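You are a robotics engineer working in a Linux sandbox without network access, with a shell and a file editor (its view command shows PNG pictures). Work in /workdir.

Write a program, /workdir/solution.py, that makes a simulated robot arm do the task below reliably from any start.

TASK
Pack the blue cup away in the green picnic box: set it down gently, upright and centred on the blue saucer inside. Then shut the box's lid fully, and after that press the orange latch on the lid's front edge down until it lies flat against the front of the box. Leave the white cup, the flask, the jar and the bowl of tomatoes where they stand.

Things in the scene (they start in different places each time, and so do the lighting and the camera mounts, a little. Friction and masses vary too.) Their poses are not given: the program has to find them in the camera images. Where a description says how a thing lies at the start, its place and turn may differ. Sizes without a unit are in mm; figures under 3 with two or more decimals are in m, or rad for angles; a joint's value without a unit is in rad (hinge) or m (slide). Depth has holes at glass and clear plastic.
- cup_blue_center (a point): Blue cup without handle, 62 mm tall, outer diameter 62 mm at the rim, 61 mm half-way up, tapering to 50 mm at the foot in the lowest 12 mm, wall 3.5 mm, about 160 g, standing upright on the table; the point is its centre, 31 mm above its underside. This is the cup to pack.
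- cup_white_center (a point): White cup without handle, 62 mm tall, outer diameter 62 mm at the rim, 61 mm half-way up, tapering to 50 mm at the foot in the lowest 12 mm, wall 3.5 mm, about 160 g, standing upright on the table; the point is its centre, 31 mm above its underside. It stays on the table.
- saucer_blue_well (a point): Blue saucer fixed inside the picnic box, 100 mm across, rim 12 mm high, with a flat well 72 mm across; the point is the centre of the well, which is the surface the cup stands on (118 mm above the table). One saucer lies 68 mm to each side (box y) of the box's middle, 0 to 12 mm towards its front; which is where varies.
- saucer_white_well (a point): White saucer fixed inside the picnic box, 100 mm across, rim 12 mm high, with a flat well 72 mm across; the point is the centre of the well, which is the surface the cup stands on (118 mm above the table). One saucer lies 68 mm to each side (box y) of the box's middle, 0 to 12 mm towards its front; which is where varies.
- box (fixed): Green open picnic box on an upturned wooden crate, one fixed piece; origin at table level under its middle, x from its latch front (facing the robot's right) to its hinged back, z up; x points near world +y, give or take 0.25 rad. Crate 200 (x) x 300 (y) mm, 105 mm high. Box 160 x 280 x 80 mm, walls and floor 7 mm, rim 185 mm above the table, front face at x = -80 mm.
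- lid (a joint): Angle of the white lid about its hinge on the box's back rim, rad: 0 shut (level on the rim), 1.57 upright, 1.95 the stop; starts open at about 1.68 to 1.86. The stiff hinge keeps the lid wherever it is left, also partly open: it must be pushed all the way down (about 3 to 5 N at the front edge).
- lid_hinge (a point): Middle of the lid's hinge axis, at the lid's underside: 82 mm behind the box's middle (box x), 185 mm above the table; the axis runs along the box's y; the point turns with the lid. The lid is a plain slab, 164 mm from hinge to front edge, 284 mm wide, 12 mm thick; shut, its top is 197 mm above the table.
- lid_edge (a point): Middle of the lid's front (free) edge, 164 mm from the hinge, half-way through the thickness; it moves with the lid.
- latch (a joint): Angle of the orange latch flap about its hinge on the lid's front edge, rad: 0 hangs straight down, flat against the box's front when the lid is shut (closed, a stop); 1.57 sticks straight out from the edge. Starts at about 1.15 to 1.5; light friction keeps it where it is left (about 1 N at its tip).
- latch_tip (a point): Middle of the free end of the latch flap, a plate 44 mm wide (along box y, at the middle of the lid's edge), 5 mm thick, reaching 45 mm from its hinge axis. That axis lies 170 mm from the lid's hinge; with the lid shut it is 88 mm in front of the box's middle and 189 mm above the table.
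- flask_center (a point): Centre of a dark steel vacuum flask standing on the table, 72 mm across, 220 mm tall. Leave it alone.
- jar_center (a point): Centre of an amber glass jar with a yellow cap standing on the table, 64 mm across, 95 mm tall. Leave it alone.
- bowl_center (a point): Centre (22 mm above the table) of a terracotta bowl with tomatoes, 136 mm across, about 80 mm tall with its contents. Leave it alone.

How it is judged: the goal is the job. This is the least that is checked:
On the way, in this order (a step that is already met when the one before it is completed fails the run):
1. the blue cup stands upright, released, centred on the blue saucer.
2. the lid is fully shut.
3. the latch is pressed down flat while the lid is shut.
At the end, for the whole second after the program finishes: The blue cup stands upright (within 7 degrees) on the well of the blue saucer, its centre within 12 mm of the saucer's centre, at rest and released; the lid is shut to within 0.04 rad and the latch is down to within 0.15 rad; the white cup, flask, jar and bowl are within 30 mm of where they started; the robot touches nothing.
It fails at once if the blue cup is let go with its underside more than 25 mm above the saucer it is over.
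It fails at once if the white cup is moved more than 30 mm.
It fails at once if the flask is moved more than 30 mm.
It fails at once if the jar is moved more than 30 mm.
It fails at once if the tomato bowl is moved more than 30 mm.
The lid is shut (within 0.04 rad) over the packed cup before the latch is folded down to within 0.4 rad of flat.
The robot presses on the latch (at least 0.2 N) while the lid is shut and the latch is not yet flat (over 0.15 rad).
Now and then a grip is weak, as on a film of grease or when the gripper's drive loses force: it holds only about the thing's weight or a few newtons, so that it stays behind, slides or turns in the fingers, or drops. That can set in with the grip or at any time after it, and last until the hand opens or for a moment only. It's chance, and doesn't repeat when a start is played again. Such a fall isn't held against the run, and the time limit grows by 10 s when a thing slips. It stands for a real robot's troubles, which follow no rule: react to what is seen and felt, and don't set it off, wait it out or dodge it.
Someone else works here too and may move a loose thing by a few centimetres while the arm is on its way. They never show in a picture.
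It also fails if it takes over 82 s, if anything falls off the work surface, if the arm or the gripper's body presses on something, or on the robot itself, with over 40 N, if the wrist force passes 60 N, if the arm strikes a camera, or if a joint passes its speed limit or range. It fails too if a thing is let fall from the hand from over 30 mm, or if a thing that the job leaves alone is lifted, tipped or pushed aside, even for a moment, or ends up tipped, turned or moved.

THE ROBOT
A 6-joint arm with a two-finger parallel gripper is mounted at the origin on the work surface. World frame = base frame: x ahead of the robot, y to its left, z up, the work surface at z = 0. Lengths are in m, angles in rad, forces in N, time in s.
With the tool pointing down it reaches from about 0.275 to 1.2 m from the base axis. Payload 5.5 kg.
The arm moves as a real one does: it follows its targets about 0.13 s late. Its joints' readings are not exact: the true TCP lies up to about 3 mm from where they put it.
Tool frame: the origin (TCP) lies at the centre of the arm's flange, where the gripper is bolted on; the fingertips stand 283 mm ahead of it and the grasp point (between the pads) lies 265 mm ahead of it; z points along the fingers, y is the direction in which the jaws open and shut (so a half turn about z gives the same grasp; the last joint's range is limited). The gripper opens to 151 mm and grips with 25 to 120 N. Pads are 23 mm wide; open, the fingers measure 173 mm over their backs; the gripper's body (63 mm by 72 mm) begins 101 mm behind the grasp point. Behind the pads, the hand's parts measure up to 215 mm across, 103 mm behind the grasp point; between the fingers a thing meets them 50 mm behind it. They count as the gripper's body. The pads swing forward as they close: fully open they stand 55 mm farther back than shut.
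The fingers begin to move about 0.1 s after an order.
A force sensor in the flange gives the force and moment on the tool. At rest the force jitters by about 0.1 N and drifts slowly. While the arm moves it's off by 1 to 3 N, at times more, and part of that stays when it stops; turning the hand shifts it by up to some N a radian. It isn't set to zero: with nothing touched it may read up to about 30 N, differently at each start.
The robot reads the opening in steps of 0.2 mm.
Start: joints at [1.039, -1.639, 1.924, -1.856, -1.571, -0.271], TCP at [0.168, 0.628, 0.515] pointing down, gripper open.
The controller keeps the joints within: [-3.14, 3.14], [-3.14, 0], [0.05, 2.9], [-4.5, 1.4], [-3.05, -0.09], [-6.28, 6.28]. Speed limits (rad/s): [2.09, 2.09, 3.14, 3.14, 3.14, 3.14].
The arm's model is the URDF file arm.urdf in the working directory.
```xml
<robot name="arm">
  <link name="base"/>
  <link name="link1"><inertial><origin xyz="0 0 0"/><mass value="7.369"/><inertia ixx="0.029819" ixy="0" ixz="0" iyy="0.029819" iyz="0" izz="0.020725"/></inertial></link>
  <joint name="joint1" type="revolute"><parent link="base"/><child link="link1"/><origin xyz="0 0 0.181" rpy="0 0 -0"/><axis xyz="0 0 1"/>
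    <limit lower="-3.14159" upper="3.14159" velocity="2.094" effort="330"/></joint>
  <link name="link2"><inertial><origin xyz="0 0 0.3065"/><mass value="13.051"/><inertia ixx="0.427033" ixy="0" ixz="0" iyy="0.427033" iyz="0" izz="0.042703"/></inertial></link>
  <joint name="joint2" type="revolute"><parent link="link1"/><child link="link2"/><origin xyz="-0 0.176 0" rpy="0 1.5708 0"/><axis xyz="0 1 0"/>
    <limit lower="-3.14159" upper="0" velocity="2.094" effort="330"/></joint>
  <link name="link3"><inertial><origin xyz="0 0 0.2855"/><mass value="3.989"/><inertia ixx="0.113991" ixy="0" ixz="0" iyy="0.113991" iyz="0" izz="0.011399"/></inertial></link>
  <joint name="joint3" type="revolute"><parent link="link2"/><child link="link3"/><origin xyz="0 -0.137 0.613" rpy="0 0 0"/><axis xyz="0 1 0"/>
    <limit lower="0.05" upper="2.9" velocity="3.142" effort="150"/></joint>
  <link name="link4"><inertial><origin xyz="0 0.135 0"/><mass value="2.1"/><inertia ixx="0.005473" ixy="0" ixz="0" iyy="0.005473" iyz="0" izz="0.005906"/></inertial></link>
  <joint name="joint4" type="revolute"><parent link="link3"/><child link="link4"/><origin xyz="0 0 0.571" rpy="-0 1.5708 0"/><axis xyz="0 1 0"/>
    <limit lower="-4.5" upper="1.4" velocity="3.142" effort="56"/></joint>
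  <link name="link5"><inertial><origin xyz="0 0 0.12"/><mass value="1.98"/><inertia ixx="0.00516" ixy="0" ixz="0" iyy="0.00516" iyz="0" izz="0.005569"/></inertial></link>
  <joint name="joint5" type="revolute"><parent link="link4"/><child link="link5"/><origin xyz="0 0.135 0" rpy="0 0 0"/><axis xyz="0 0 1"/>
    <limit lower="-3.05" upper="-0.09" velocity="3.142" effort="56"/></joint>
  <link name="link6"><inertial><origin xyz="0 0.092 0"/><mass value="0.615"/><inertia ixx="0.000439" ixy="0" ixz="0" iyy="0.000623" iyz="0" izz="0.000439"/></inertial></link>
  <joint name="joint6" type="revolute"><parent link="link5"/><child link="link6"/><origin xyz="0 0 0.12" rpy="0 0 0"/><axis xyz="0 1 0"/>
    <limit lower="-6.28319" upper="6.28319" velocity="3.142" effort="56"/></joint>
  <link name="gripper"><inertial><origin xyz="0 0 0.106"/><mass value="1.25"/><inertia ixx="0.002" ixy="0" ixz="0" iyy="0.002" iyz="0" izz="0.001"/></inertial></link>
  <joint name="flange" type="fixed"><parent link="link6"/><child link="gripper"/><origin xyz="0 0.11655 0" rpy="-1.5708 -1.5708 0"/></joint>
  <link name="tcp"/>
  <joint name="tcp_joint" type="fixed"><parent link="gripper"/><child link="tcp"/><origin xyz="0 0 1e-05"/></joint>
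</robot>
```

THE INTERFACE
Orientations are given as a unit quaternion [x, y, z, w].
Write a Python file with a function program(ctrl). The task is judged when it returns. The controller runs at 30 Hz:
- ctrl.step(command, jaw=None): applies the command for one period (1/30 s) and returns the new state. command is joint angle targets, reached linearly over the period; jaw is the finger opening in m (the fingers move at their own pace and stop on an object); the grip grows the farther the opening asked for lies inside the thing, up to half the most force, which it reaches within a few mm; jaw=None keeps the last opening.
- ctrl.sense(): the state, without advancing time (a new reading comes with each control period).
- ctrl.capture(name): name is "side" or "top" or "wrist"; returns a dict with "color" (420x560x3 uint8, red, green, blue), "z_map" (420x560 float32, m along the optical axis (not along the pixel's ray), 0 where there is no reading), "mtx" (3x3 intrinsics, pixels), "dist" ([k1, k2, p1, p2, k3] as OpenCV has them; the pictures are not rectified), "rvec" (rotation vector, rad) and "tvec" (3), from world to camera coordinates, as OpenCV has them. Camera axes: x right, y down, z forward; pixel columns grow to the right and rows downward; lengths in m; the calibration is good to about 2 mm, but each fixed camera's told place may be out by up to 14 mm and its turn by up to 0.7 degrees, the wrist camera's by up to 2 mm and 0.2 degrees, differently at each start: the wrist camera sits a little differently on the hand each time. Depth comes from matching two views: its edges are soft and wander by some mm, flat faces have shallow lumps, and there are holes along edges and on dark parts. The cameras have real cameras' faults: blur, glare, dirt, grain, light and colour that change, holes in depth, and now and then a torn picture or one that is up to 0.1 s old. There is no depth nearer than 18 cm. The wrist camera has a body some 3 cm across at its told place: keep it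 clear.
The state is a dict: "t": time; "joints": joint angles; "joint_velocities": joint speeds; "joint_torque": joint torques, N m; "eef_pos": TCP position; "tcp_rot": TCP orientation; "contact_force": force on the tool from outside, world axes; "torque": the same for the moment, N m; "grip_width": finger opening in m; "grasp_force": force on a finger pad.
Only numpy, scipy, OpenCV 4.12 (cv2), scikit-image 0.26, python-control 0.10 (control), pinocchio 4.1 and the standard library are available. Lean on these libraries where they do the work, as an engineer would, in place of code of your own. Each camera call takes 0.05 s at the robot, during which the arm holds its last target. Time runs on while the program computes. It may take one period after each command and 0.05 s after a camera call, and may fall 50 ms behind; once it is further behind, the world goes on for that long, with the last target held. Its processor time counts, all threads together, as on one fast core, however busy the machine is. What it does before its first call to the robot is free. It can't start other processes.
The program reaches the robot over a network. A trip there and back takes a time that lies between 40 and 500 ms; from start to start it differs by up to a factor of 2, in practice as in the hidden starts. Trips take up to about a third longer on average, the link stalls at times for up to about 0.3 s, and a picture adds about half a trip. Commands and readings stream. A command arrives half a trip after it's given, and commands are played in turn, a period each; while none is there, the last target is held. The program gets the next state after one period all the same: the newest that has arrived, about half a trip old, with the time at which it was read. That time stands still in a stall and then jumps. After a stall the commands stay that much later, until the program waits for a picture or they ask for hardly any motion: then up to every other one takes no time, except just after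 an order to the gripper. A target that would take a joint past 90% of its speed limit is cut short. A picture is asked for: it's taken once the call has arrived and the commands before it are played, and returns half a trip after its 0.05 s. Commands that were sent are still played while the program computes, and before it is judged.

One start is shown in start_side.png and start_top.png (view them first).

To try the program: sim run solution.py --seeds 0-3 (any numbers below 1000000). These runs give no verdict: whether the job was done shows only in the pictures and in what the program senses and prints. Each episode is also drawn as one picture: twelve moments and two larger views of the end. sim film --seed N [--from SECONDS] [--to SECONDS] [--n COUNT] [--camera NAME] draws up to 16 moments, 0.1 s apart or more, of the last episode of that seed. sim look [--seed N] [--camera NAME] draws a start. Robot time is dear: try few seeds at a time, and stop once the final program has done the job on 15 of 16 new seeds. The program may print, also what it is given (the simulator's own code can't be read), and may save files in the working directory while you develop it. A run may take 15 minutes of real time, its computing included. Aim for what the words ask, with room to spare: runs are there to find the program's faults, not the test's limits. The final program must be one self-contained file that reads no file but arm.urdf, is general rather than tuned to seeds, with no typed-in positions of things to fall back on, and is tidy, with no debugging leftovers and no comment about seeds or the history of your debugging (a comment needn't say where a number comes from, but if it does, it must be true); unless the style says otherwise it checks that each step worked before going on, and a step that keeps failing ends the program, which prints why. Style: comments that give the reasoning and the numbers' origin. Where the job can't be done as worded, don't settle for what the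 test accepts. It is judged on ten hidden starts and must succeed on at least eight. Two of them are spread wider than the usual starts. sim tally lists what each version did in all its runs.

View /workdir/start_side.png

View /workdir/start_top.png

```bash
cd /workdir; ls -la; sim --help; sim run --help; sim look --help; sim film --help; nproc; python3 -c "import matplotlib; print(matplotlib.__version__)"
```

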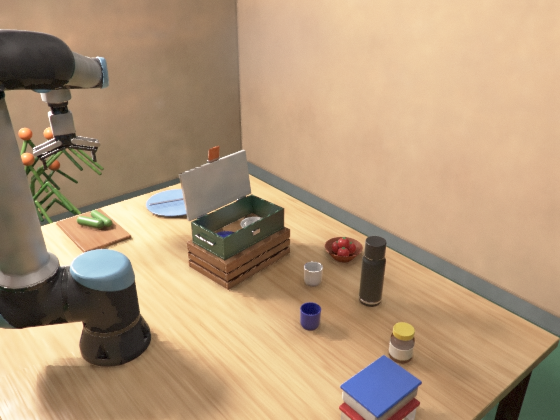

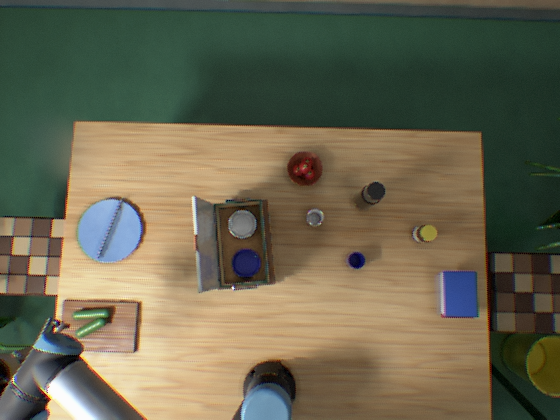

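```text
total 656
drwxr-xr-x  3 agent agent   4096 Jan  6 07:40 .
drwxr-xr-x 23 root  root    4096 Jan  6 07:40 ..
-rw-r--r--  1 agent agent   2861 Jan  1  1970 arm.urdf
drwxr-xr-x  2 agent agent   4096 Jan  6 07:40 pics
-rw-r--r--  1 agent agent 319229 Jan  1  1970 start_side.png
-rw-r--r--  1 agent agent 334472 Jan  1  1970 start_top.png
usage: sim [-h] {run,look,film,tally} ...

positional arguments:
  {run,look,film,tally}

options:
  -h, --help            show this help message and exit
usage: sim run [-h] [--seeds SEEDS] [--film] program

positional arguments:
  program

options:
  -h, --help     show this help message and exit
  --seeds SEEDS
  --film
usage: sim look [-h] [--seed SEED] [--camera CAMERA]

options:
  -h, --help       show this help message and exit
  --seed SEED
  --camera CAMERA
usage: sim film [-h] [--seed SEED] [--from START] [--to STOP] [--n N]
                [--camera CAMERA]

options:
  -h, --help       show this help message and exit
  --seed SEED
  --from START
  --to STOP
  --n N
  --camera CAMERA
4
3.11.2
```

```bash
cd /workdir; sim look --seed 1; sim look --seed 2 --camera wrist; sim look --seed 3 --camera top; ls pics; sim tally; cat arm.urdf | head -5; python3 -c "import cv2, pinocchio, scipy, skimage; print(cv2.__version__)"
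```

```text
picture: /workdir/pics/look_1.png
picture: /workdir/pics/look_2.png
picture: /workdir/pics/look_3.png
look_1.png
look_2.png
look_3.png
no runs yet
<robot name="arm">
  <link name="base"/>
  <link name="link1"><inertial><origin xyz="0 0 0"/><mass value="7.369"/><inertia ixx="0.029819" ixy="0" ixz="0" iyy="0.029819" iyz="0" izz="0.020725"/></inertial></link>
  <joint name="joint1" type="revolute"><parent link="base"/><child link="link1"/><origin xyz="0 0 0.181" rpy="0 0 -0"/><axis xyz="0 0 1"/>
    <limit lower="-3.14159" upper="3.14159" velocity="2.094" effort="330"/></joint>
4.12.0
```

View /workdir/pics/look_1.png

View /workdir/pics/look_2.png

View /workdir/pics/look_3.png

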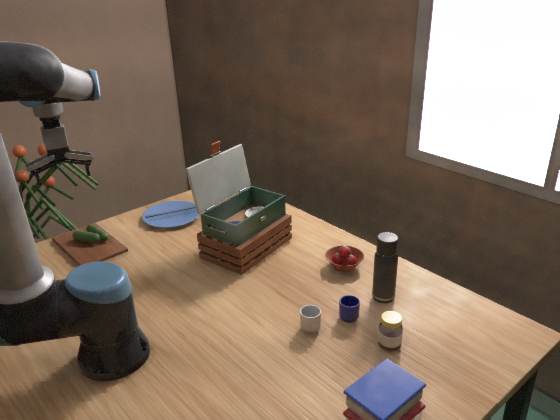

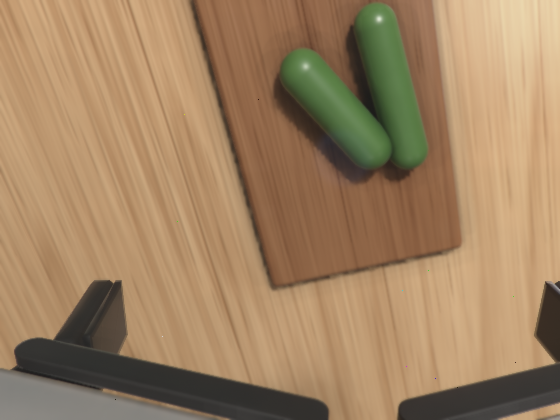

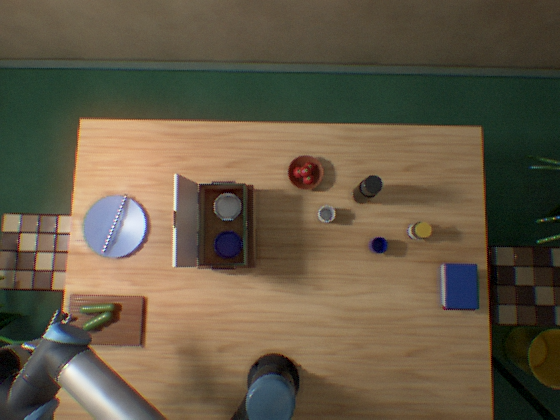

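```bash
cd /workdir; mkdir -p dev; cat > dev/p0.py <<'E'
import numpy as np, pickle, time
def program(ctrl):
    s=ctrl.sense(); print(s)
    d={'s':s}
    for n in ['top','side','wrist']:
        d[n]=ctrl.capture(n); print(n, ctrl.sense()['t'], {k:v for k,v in d[n].items() if k not in('color','z_map')})
    q=np.array(s['joints'])
    d['jaw']=[]
    for w in [0.10,0.06,0.0]:
        for i in range(35):
            s=ctrl.step(q,w)
            if i%3==0: print(round(s['t'],3),s['grip_width'],s['grasp_force'])
        d['jaw'].append((s,ctrl.capture('wrist')))
    pickle.dump(d,open('/workdir/dev/p0_%d.pkl'%(time.time()*1000%1e8),'wb'))
E
sim run dev/p0.py --seeds 0; ls dev pics
```

```text
seed 0: ran (5.49 s)
  peaks (forces smoothed over 0.04 s; joint_speed as a share of its limit): {'wrist_N': 0.26, 'joint_speed': 0.0}
  printed:
    {'t': 0.0, 'joints': array([ 1.0389696 , -1.63871674,  1.92425825, -1.85628866, -1.57080036,
           -0.27107921]), 'joint_velocities': array([ 3.14425807e-04, -1.56892672e-04, -9.97681904e-04,  4.47526104e-04,
            3.20643690e-05, -1.79444938e-04]), 'joint_torque': array([ 1.30669808e-02, -4.04578923e+01, -4.71829280e+01, -4.52618738e+00,
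           -7.35953447e-03,  6.41064098e-03]), 'eef_pos': array([0.16762025, 0.62800833, 0.51518109]), 'tcp_rot': array([ 7.93033062e-01,  6.09178596e-01, -2.20448849e-05,  1.10814396e-05]), 'contact_force': array([ 2.40756166,  4.21266437, -7.02976051]), 'torque': array([ 0.11116614, -0.14226131, -0.04610632]), 'grasp_force': 0.0, 'grip_width': 0.150752}
    top 0.0917 {'mtx': array([[403.4275    ,   0.        , 281.775     ],
           [  0.        , 403.29916667, 209.22583333],
           [  0.        ,   0.        ,   1.        ]]), 'dist': array([ 7.630e-03, -4.988e-02, -9.000e-05, -4.700e-04,  3.309e-02]), 'rvec': array([ 2.12984316, -2.15760568,  0.16384761]), 'tvec': array([-0.04199217,  0.65236885,  1.44206676])}
    side 0.2 {'mtx': array([[530.775 ,   0.    , 287.1125],
           [  0.    , 530.775 , 212.65  ],
           [  0.    ,   0.    ,   1.    ]]), 'dist': array([0.0331, 0.    , 0.    , 0.    , 0.    ]), 'rvec': array([ 1.94157391, -0.71984939,  0.44440984]), 'tvec': array([-0.49837487,  0.36601486,  1.47802437])}
    wrist 0.325 {'mtx': array([[529.2   ,   0.    , 271.7125],
           [  0.    , 529.2   , 216.7625],
           [  0.    ,   0.    ,   1.    ]]), 'dist': array([0.0177, 0.    , 0.    , 0.    , 0.    ]), 'rvec': array([-2.74747302,  0.35974972,  0.06804548]), 'tvec': array([0.02077796, 0.53269269, 0.69761398])}
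    0.35 0.150752 0.0
    0.458 0.150752 0.0
    0.558 0.141792 0.0
    0.658 0.128128 0.0
    0.758 0.111328 0.0
    0.858 0.100128 0.0
    0.958 0.09990399999999999 0.0
    1.058 0.09990399999999999 0.0
    1.158 0.09990399999999999 0.0
    1.258 0.09990399999999999 0.0
    1.358 0.09990399999999999 0.0
    1.458 0.09990399999999999 0.0
    1.642 0.09990399999999999 0.0
    1.742 0.09990399999999999 0.0
    1.842 0.087136 0.0
    1.942 0.071008 0.0
    2.042 0.060032 0.0
    2.142 0.060032 0.0
    2.242 0.060032 0.0
    2.333 0.060032 0.0
    2.442 0.060032 0.0
    2.542 0.060032 0.0
    2.633 0.060032 0.0
    2.742 0.060032 0.0
    2.917 0.060032 0.0
    3.025 0.060032 0.0
    3.125 0.04704 0.0
    3.225 0.031136 0.0
    3.325 0.015008 0.0
    3.425 0.000448 0.0
    3.525 0.0 0.0
    3.617 0.0 0.0
    3.725 -0.0 0.0
    3.825 0.0 0.0
    3.925 0.0 0.0
    4.025 0.0 0.0
seed 0 drawn, picture: /workdir/pics/film_1_0.png
1 run
dev:
p0.py
p0_21432405.pkl

pics:
film_1_0.png
look_1.png
look_2.png
look_3.png
```

```bash
cd /workdir; cat > dev/v0.py <<'E'
import numpy as np,pickle,cv2,glob
from scipy.spatial.transform import Rotation as R
import matplotlib; matplotlib.use('Agg'); import matplotlib.pyplot as plt
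np.set_printoptions(precision=4,suppress=True)
d=pickle.load(open(glob.glob('dev/p0_*.pkl')[0],'rb'))
def cloud(c):
    h,w=c['z_map'].shape
    u,v=np.meshgrid(np.arange(w),np.arange(h))
    n=cv2.undistortPoints(np.stack([u,v],-1).reshape(-1,1,2).astype(np.float32),c['mtx'],c['dist']).reshape(h,w,2)
    p=np.dstack([n,np.ones((h,w))])*c['z_map'][...,None]
    Rm=cv2.Rodrigues(c['rvec'])[0]
    return (p-c['tvec'])@Rm
s=d['s'];Rt=R.from_quat(s['tcp_rot']).as_matrix()
print(Rt)
for n in ['top','side','wrist']:
    c=d[n];Rm=cv2.Rodrigues(c['rvec'])[0];o=-Rm.T@c['tvec'];print(n,o)
print('cam in tool',Rt.T@(o-s['eef_pos']));print(Rt.T@Rm.T)
f,a=plt.subplots(3,3,figsize=(20,15))
for i,n in enumerate(['top','side','wrist']):
    P=cloud(d[n]);z=np.where(d[n]['z_map']>0,P[...,2],np.nan)
    a[0,i].imshow(d[n]['color']);m=a[1,i].imshow(z,vmin=-.02,vmax=.25 if i<2 else .06,cmap='turbo')
    a[2,i].imshow(d['jaw'][i][1]['color'])
plt.tight_layout();plt.savefig('dev/a.png',dpi=90)
E
python3 dev/v0.py
```

View /workdir/dev/a.png

View /workdir/pics/film_1_0.png

```text
[[ 0.2578  0.9662 -0.    ]
 [ 0.9662 -0.2578 -0.    ]
 [-0.     -0.     -1.    ]]
top [ 0.4276 -0.0465  1.5238]
side [-0.376  -1.1962  0.9973]
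wrist [0.1732 0.7303 0.4555]
cam in tool [ 0.1003 -0.021   0.0597]
[[ 0.0003 -0.9312 -0.3644]
 [ 1.      0.0003  0.    ]
 [ 0.0001 -0.3644  0.9312]]
```

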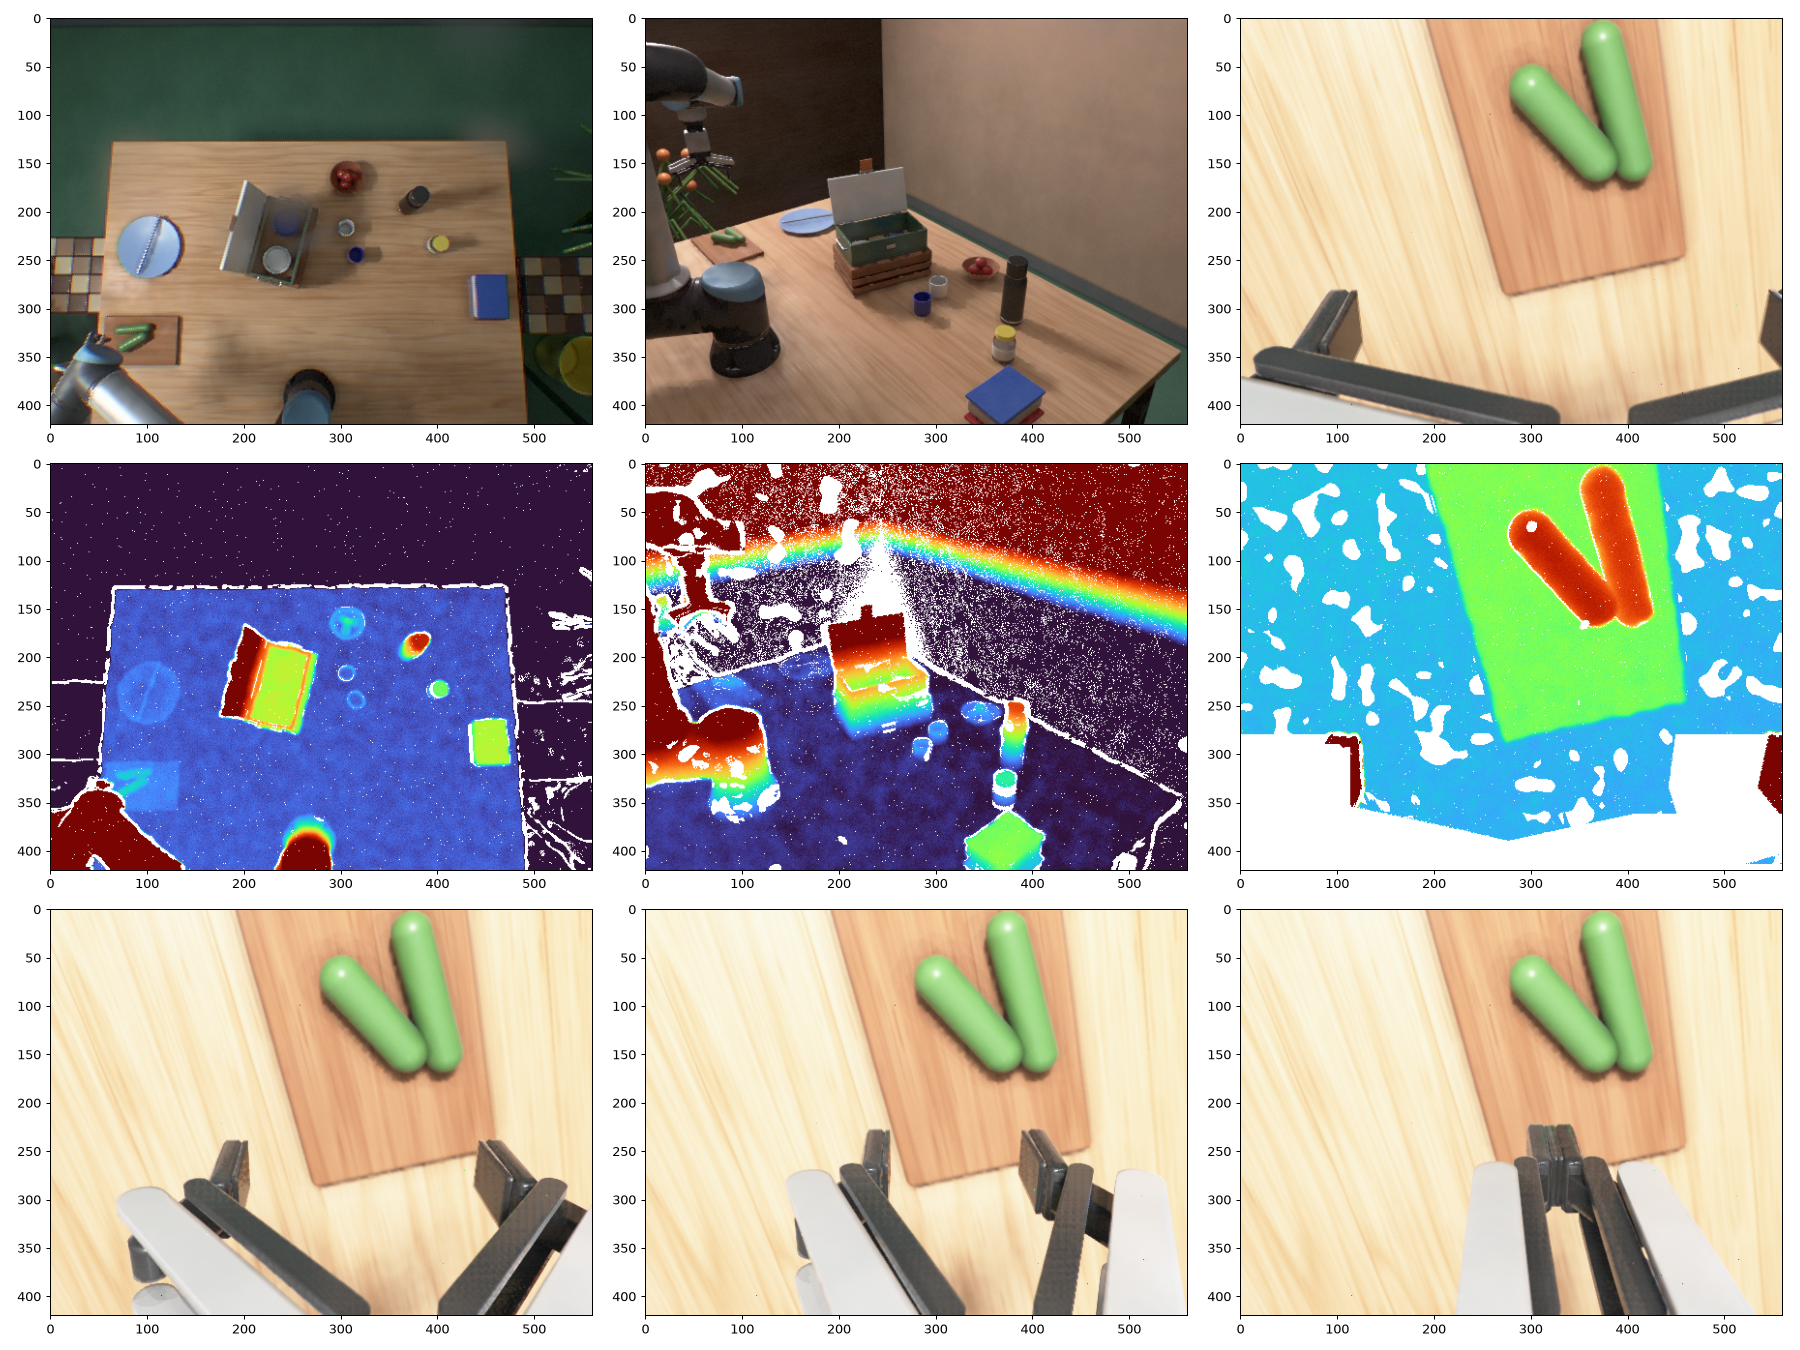

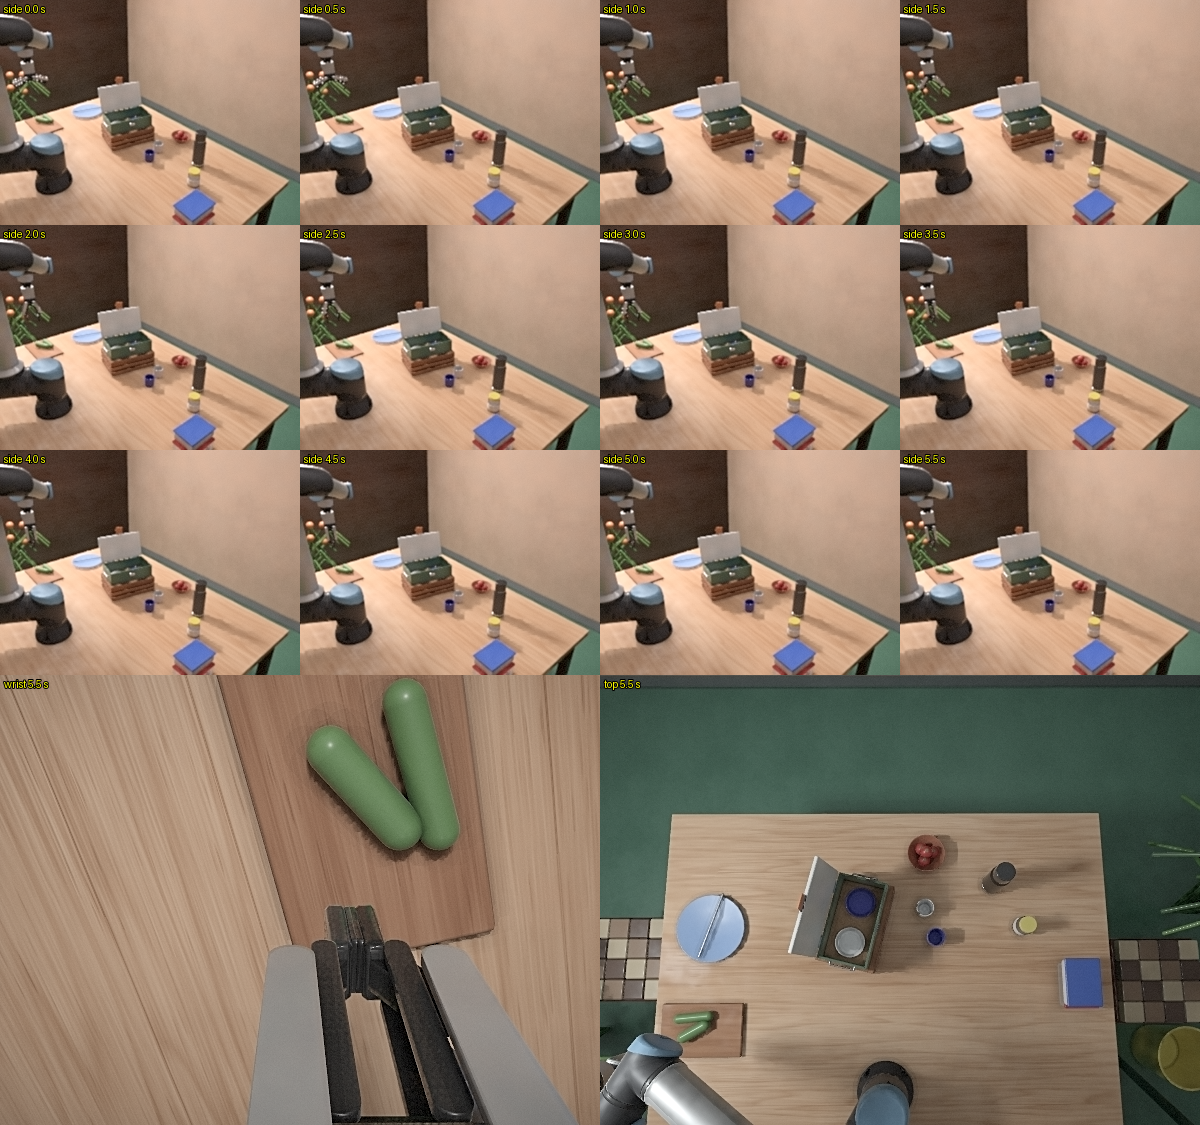

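```bash
cd /workdir; cat > dev/p1.py <<'E'
import numpy as np, pickle, time, cv2, pinocchio as pin
from scipy.spatial.transform import Rotation as R, Slerp
from scipy import ndimage
M=pin.buildModelFromUrdf('arm.urdf');D=M.createData();F=M.getFrameId('tcp')
def fk(q):
    pin.framesForwardKinematics(M,D,q);return D.oMf[F].translation.copy(),D.oMf[F].rotation.copy()
def ik(p,Rm,q):
    q=q.copy()
    for i in range(20):
        a,b=fk(q);e=np.r_[p-a,pin.log3(Rm@b.T)]
        if np.abs(e).max()<1e-6:break
        q+=np.linalg.solve(pin.computeFrameJacobian(M,D,q,F,pin.LOCAL_WORLD_ALIGNED),e)
    return q
def down(yaw): return R.from_euler('z',yaw).as_matrix()@np.diag([1,-1,-1.])
def cloud(c):
    h,w=c['z_map'].shape
    u,v=np.meshgrid(np.arange(w),np.arange(h))
    n=cv2.undistortPoints(np.stack([u,v],-1).reshape(-1,1,2).astype(np.float32),c['mtx'],c['dist']).reshape(h,w,2)
    p=np.dstack([n,np.ones((h,w))])*c['z_map'][...,None]
    return (p-c['tvec'])@cv2.Rodrigues(c['rvec'])[0]
def program(ctrl):
    log=[];st=[]
    S={'q':np.array(ctrl.sense()['joints'])}
    def step(q,jaw=None):
        S['q']=q;st.append((q,ctrl.step(q,jaw)))
    def cap(n,tag):
        c=ctrl.capture(n);log.append((tag,n,c,ctrl.sense()));return c
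    def go(p,Rm,T,jaw=None):
        a,b=fk(S['q']);sl=Slerp([0,1],R.from_matrix([b,Rm]));n=int(T*30)
        for i in range(1,n+1):
            s=i/n;s=s**3*(10-15*s+6*s*s);step(ik(a+s*(np.array(p)-a),sl(s).as_matrix(),S['q']),jaw)
    def hold(T,jaw=None):
        for i in range(int(T*30)):step(S['q'],jaw)
    c=cap('top','start');cap('side','start');P=cloud(c);ok=c['z_map']>0
    m=ok&(P[...,2]>.085)&(P[...,2]<.21)&(np.hypot(P[...,0],P[...,1])>.3)
    l,n=ndimage.label(ndimage.binary_opening(m,iterations=2));k=np.argmax(np.bincount(l[l>0]))
    (x,y),(w,h),a=cv2.minAreaRect(P[l==k][:,:2].astype(np.float32));a=np.radians(a);a=(a-np.pi/4)%(np.pi/2)+np.pi/4
    col=c['color'].astype(float);blue=(col[...,2]>1.5*np.maximum(col[...,0],col[...,1]))&ok&(P[...,2]<.085)&(P[...,2]>-.02)&(P[...,1]>-.55)&(P[...,1]<y)
    l,n=ndimage.label(blue);k=np.argmax(np.bincount(l[l>0]));cup=np.median(P[l==k],0)
    print(x,y,w,h,a,cup)
    ex=np.array([np.cos(a),np.sin(a),0]);b=np.array([x,y,0])
    p,_=fk(S['q']);go([.3,.5,.72],down(.3),1.6)
    go(b-.04*ex+[0,0,.72],down(a-np.pi),2);hold(.5);cap('wrist','boxhigh')
    go(b-.04*ex+[0,0,.62],down(a-np.pi),.8);hold(.5);cap('wrist','box')
    go([cup[0],cup[1],.55],down(a-np.pi),1.6);hold(.5);cap('wrist','cuphigh');cap('top','cuphigh')
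    go([cup[0],cup[1],.40],down(a-np.pi),1.2,.1);hold(.5);cap('wrist','cuplow')
    for w in [.151,.12,.085,.06,.03,0]:
        hold(.7,w);cap('wrist','jaw')
    pickle.dump((log,st),open('/workdir/dev/p1_%d.pkl'%(time.time()*1000%1e8),'wb'))
E
sim run dev/p1.py --seeds 0,3 || sim run dev/p1.py --seeds 3-4
cat > dev/v1.py <<'E'
import numpy as np,pickle,cv2,glob,sys
sys.path.insert(0,'dev');from p1 import *
import matplotlib; matplotlib.use('Agg'); import matplotlib.pyplot as plt
for j,fn in enumerate(sorted(glob.glob('dev/p1_*.pkl'))):
    log,st=pickle.load(open(fn,'rb'))
    L=[l for l in log if l[1]=='wrist'][:4]
    f,a=plt.subplots(2,4,figsize=(24,9.5))
    for i,(tag,n,c,s) in enumerate(L):
        P=cloud(c);z=np.where(c['z_map']>0,P[...,2],np.nan)
        a[0,i].imshow(c['color']);a[1,i].imshow(z,vmin=.1 if i<2 else -.005,vmax=.22 if i<2 else .07,cmap='turbo')
    plt.tight_layout();plt.savefig('dev/a%d.png'%j,dpi=85)
E
python3 dev/v1.py
```

View /workdir/dev/a0.png

View /workdir/dev/a1.png

```text
seed 0: ran (16.32 s, 0.1 s of it while the program computed)
  peaks (forces smoothed over 0.04 s; joint_speed as a share of its limit): {'wrist_N': 1.5, 'joint_speed': 0.45}
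  printed:
    0.5652414560317993 0.09968894720077515 0.1949547976255417 0.30682432651519775 1.3239027847749751 [ 0.52201628 -0.17898736  0.0152461 ]
seed 3: ran (16.26 s, 0.05 s of it while the program computed)
  peaks (forces smoothed over 0.04 s; joint_speed as a share of its limit): {'wrist_N': 2.67, 'joint_speed': 0.52}; upsets: ['cup_blue was moved 25 mm at 7.1 s']
  printed:
    0.5563527345657349 0.16598708927631378 0.3155037462711334 0.19850710034370422 1.577209307125078 [ 0.50077333 -0.40402644  0.01806167]
seed 0 drawn, picture: /workdir/pics/film_3_0.png
seed 3 drawn, picture: /workdir/pics/film_3_3.png
2 run
```

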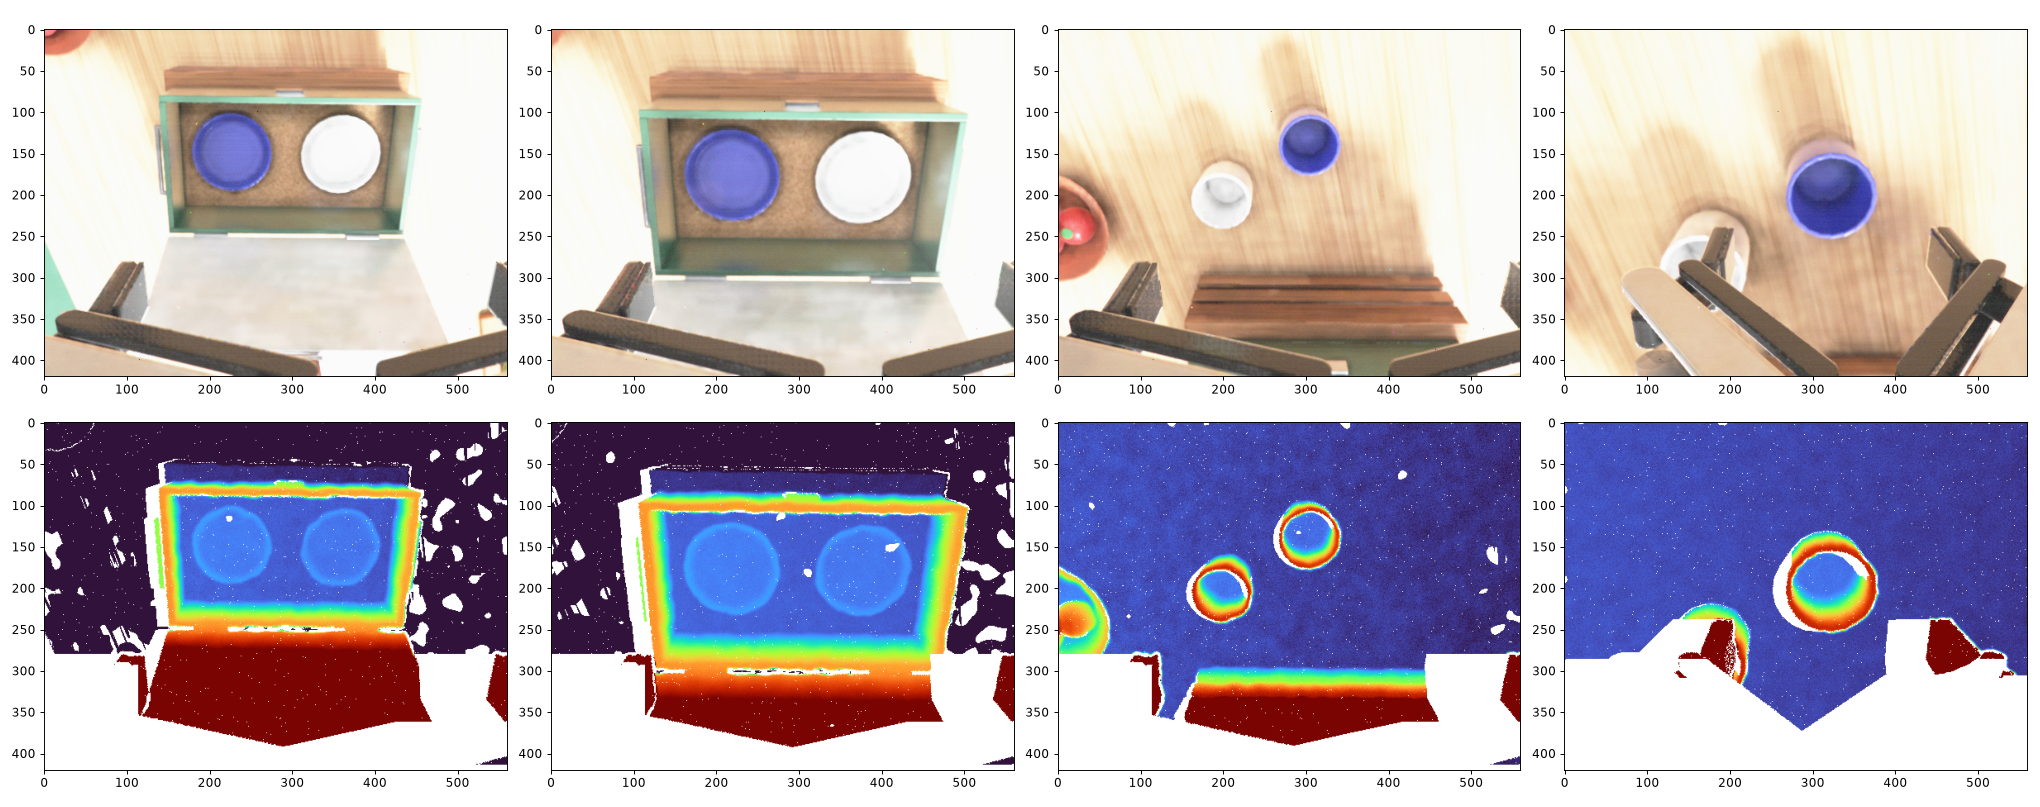

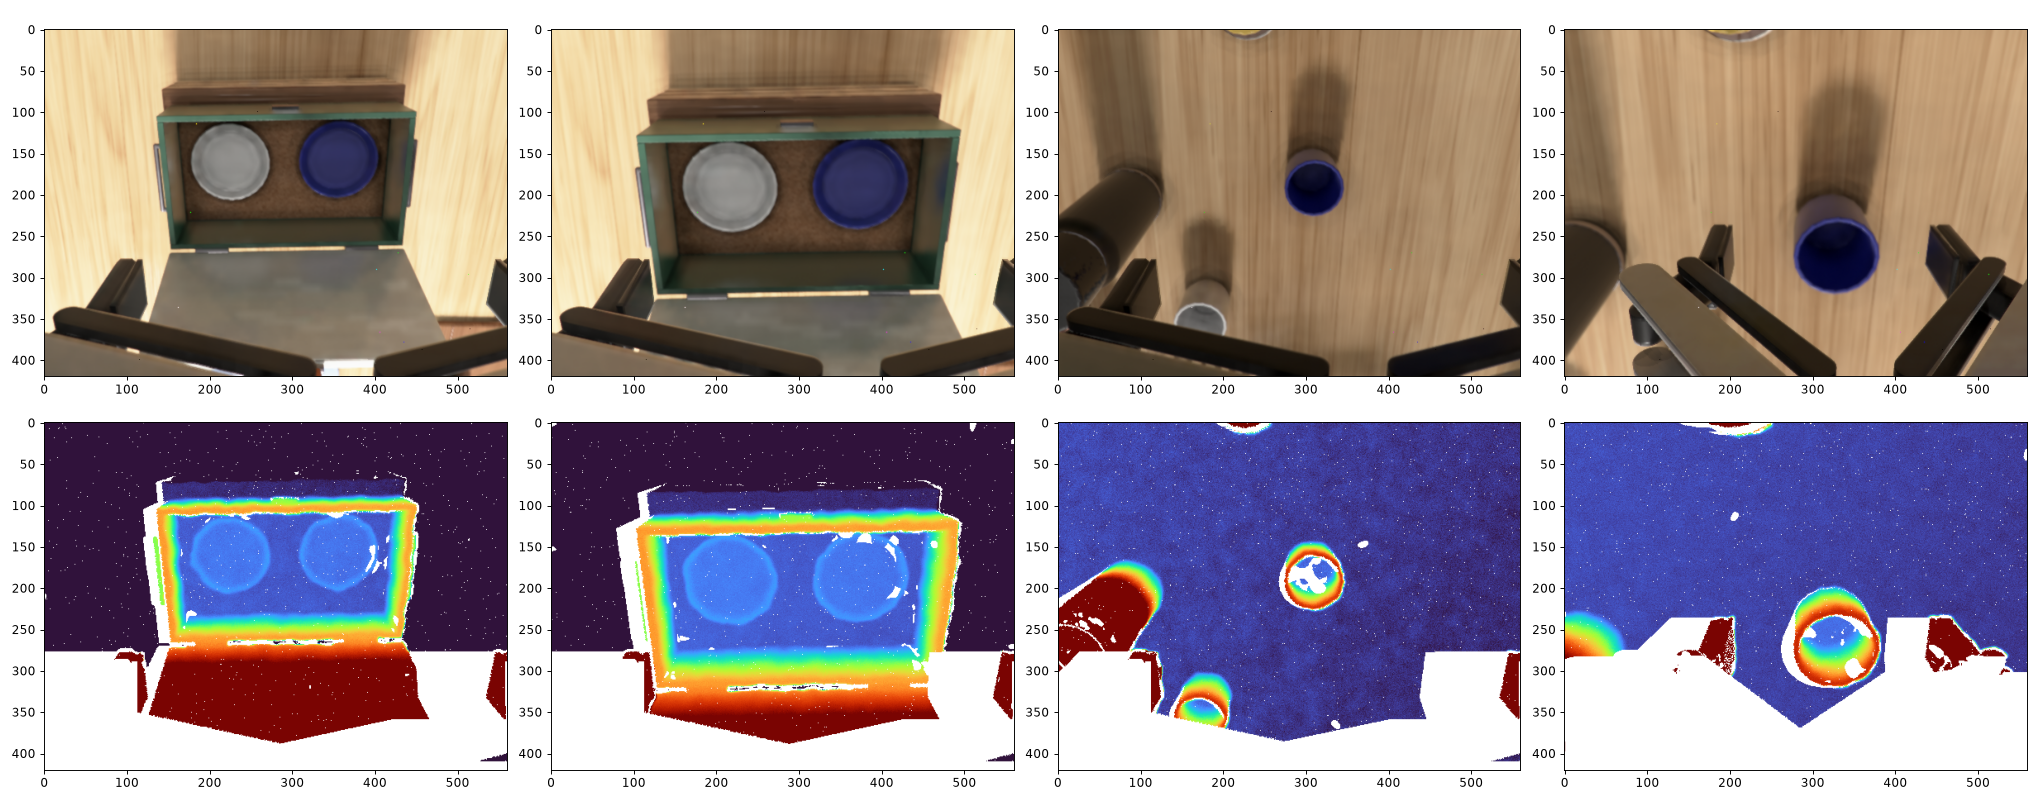

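```bash
cd /workdir; cat > dev/v2.py <<'E'
import numpy as np,pickle,cv2,glob,sys
sys.path.insert(0,'dev');from p1 import *
np.set_printoptions(precision=4,suppress=True)
import matplotlib; matplotlib.use('Agg'); import matplotlib.pyplot as plt
f,a=plt.subplots(4,6,figsize=(24,15))
for j,fn in enumerate(sorted(glob.glob('dev/p1_*.pkl'))):
    log,st=pickle.load(open(fn,'rb'))
    for i,(tag,n,c,s) in enumerate([l for l in log if l[0]=='jaw']):
        Rt=R.from_quat(s['tcp_rot']).as_matrix()
        P=(cloud(c)[c['z_map']>0]-s['eef_pos'])@Rt;P=P[P[:,2]<.3]
        if j==0:
            a[0,i].imshow(c['color'])
        a[1+j,i].scatter(P[:,1],P[:,2],c=P[:,0],s=1,vmin=-.02,vmax=.02);a[1+j,i].grid();a[1+j,i].set_title(s['grip_width']);a[1+j,i].set_ylim(.2,.3)
        if len(P):print(s['grip_width'],np.percentile(P[:,2],99.5),np.percentile(P[:,0],[50,90,99]))
    t=np.array([s['t'] for q,s in st]);e=np.array([fk(q)[0]-s['eef_pos'] for q,s in st])
    a[3,3*j].plot(t,e);a[3,3*j].set_ylim(-.003,.003);a[3,3*j+1].plot(t,[s['contact_force']-st[0][1]['contact_force'] for q,s in st]);a[3,3*j+2].plot(t[1:],np.diff(t))
    print(fk(st[-1][1]['joints'])[0]-st[-1][1]['eef_pos'])
plt.tight_layout();plt.savefig('dev/a.png',dpi=85)
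E
python3 dev/v2.py
```

View /workdir/dev/a.png

```text
0.150752 0.256690401241867 [-0.0011  0.0104  0.0119]
0.120064 0.2755968937493756 [0.0083 0.0116 0.0123]
0.084896 0.28215624131740363 [0.0102 0.0125 0.0132]
0.060032 0.28916966539529393 [0.0105 0.0124 0.0131]
0.030016 0.2887308054454658 [0.011  0.0126 0.0131]
-0.0 0.2884145673332046 [0.0108 0.0126 0.0133]
[ 0. -0. -0.]
0.150752 0.2671013636953696 [-0.0008  0.0116  0.0129]
0.120064 0.2757533155533486 [0.0094 0.0124 0.0131]
0.084896 0.2994912570146751 [0.0105 0.0133 0.0142]
0.060032 0.2995959651386496 [0.0113 0.0139 0.0145]
0.030016 0.2996128636273835 [0.012  0.0139 0.0145]
0.0 0.29960742206532087 [0.0114 0.0139 0.0145]
[ 0. -0. -0.]
```

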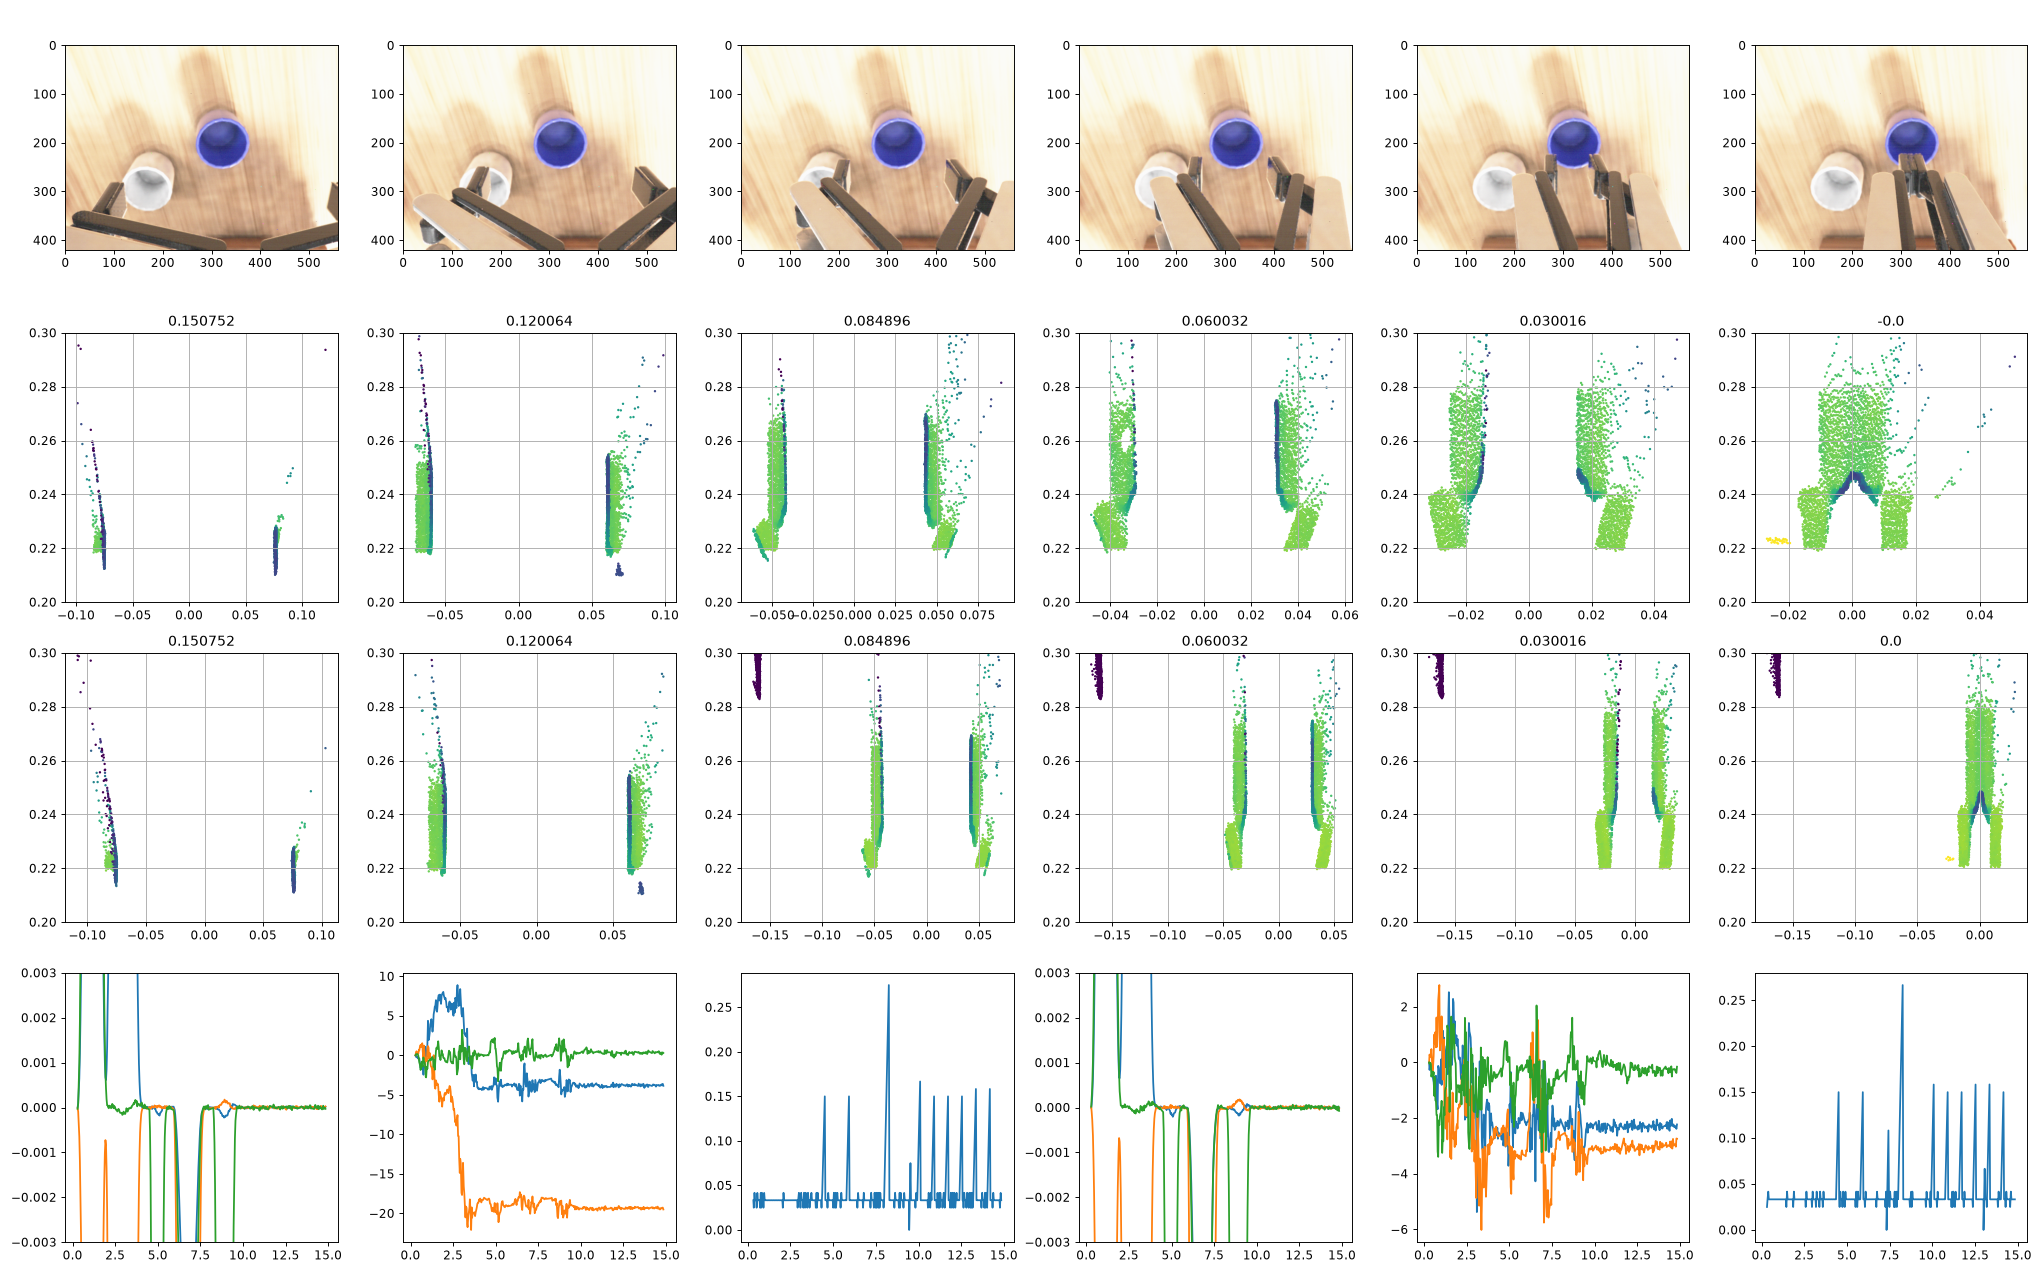

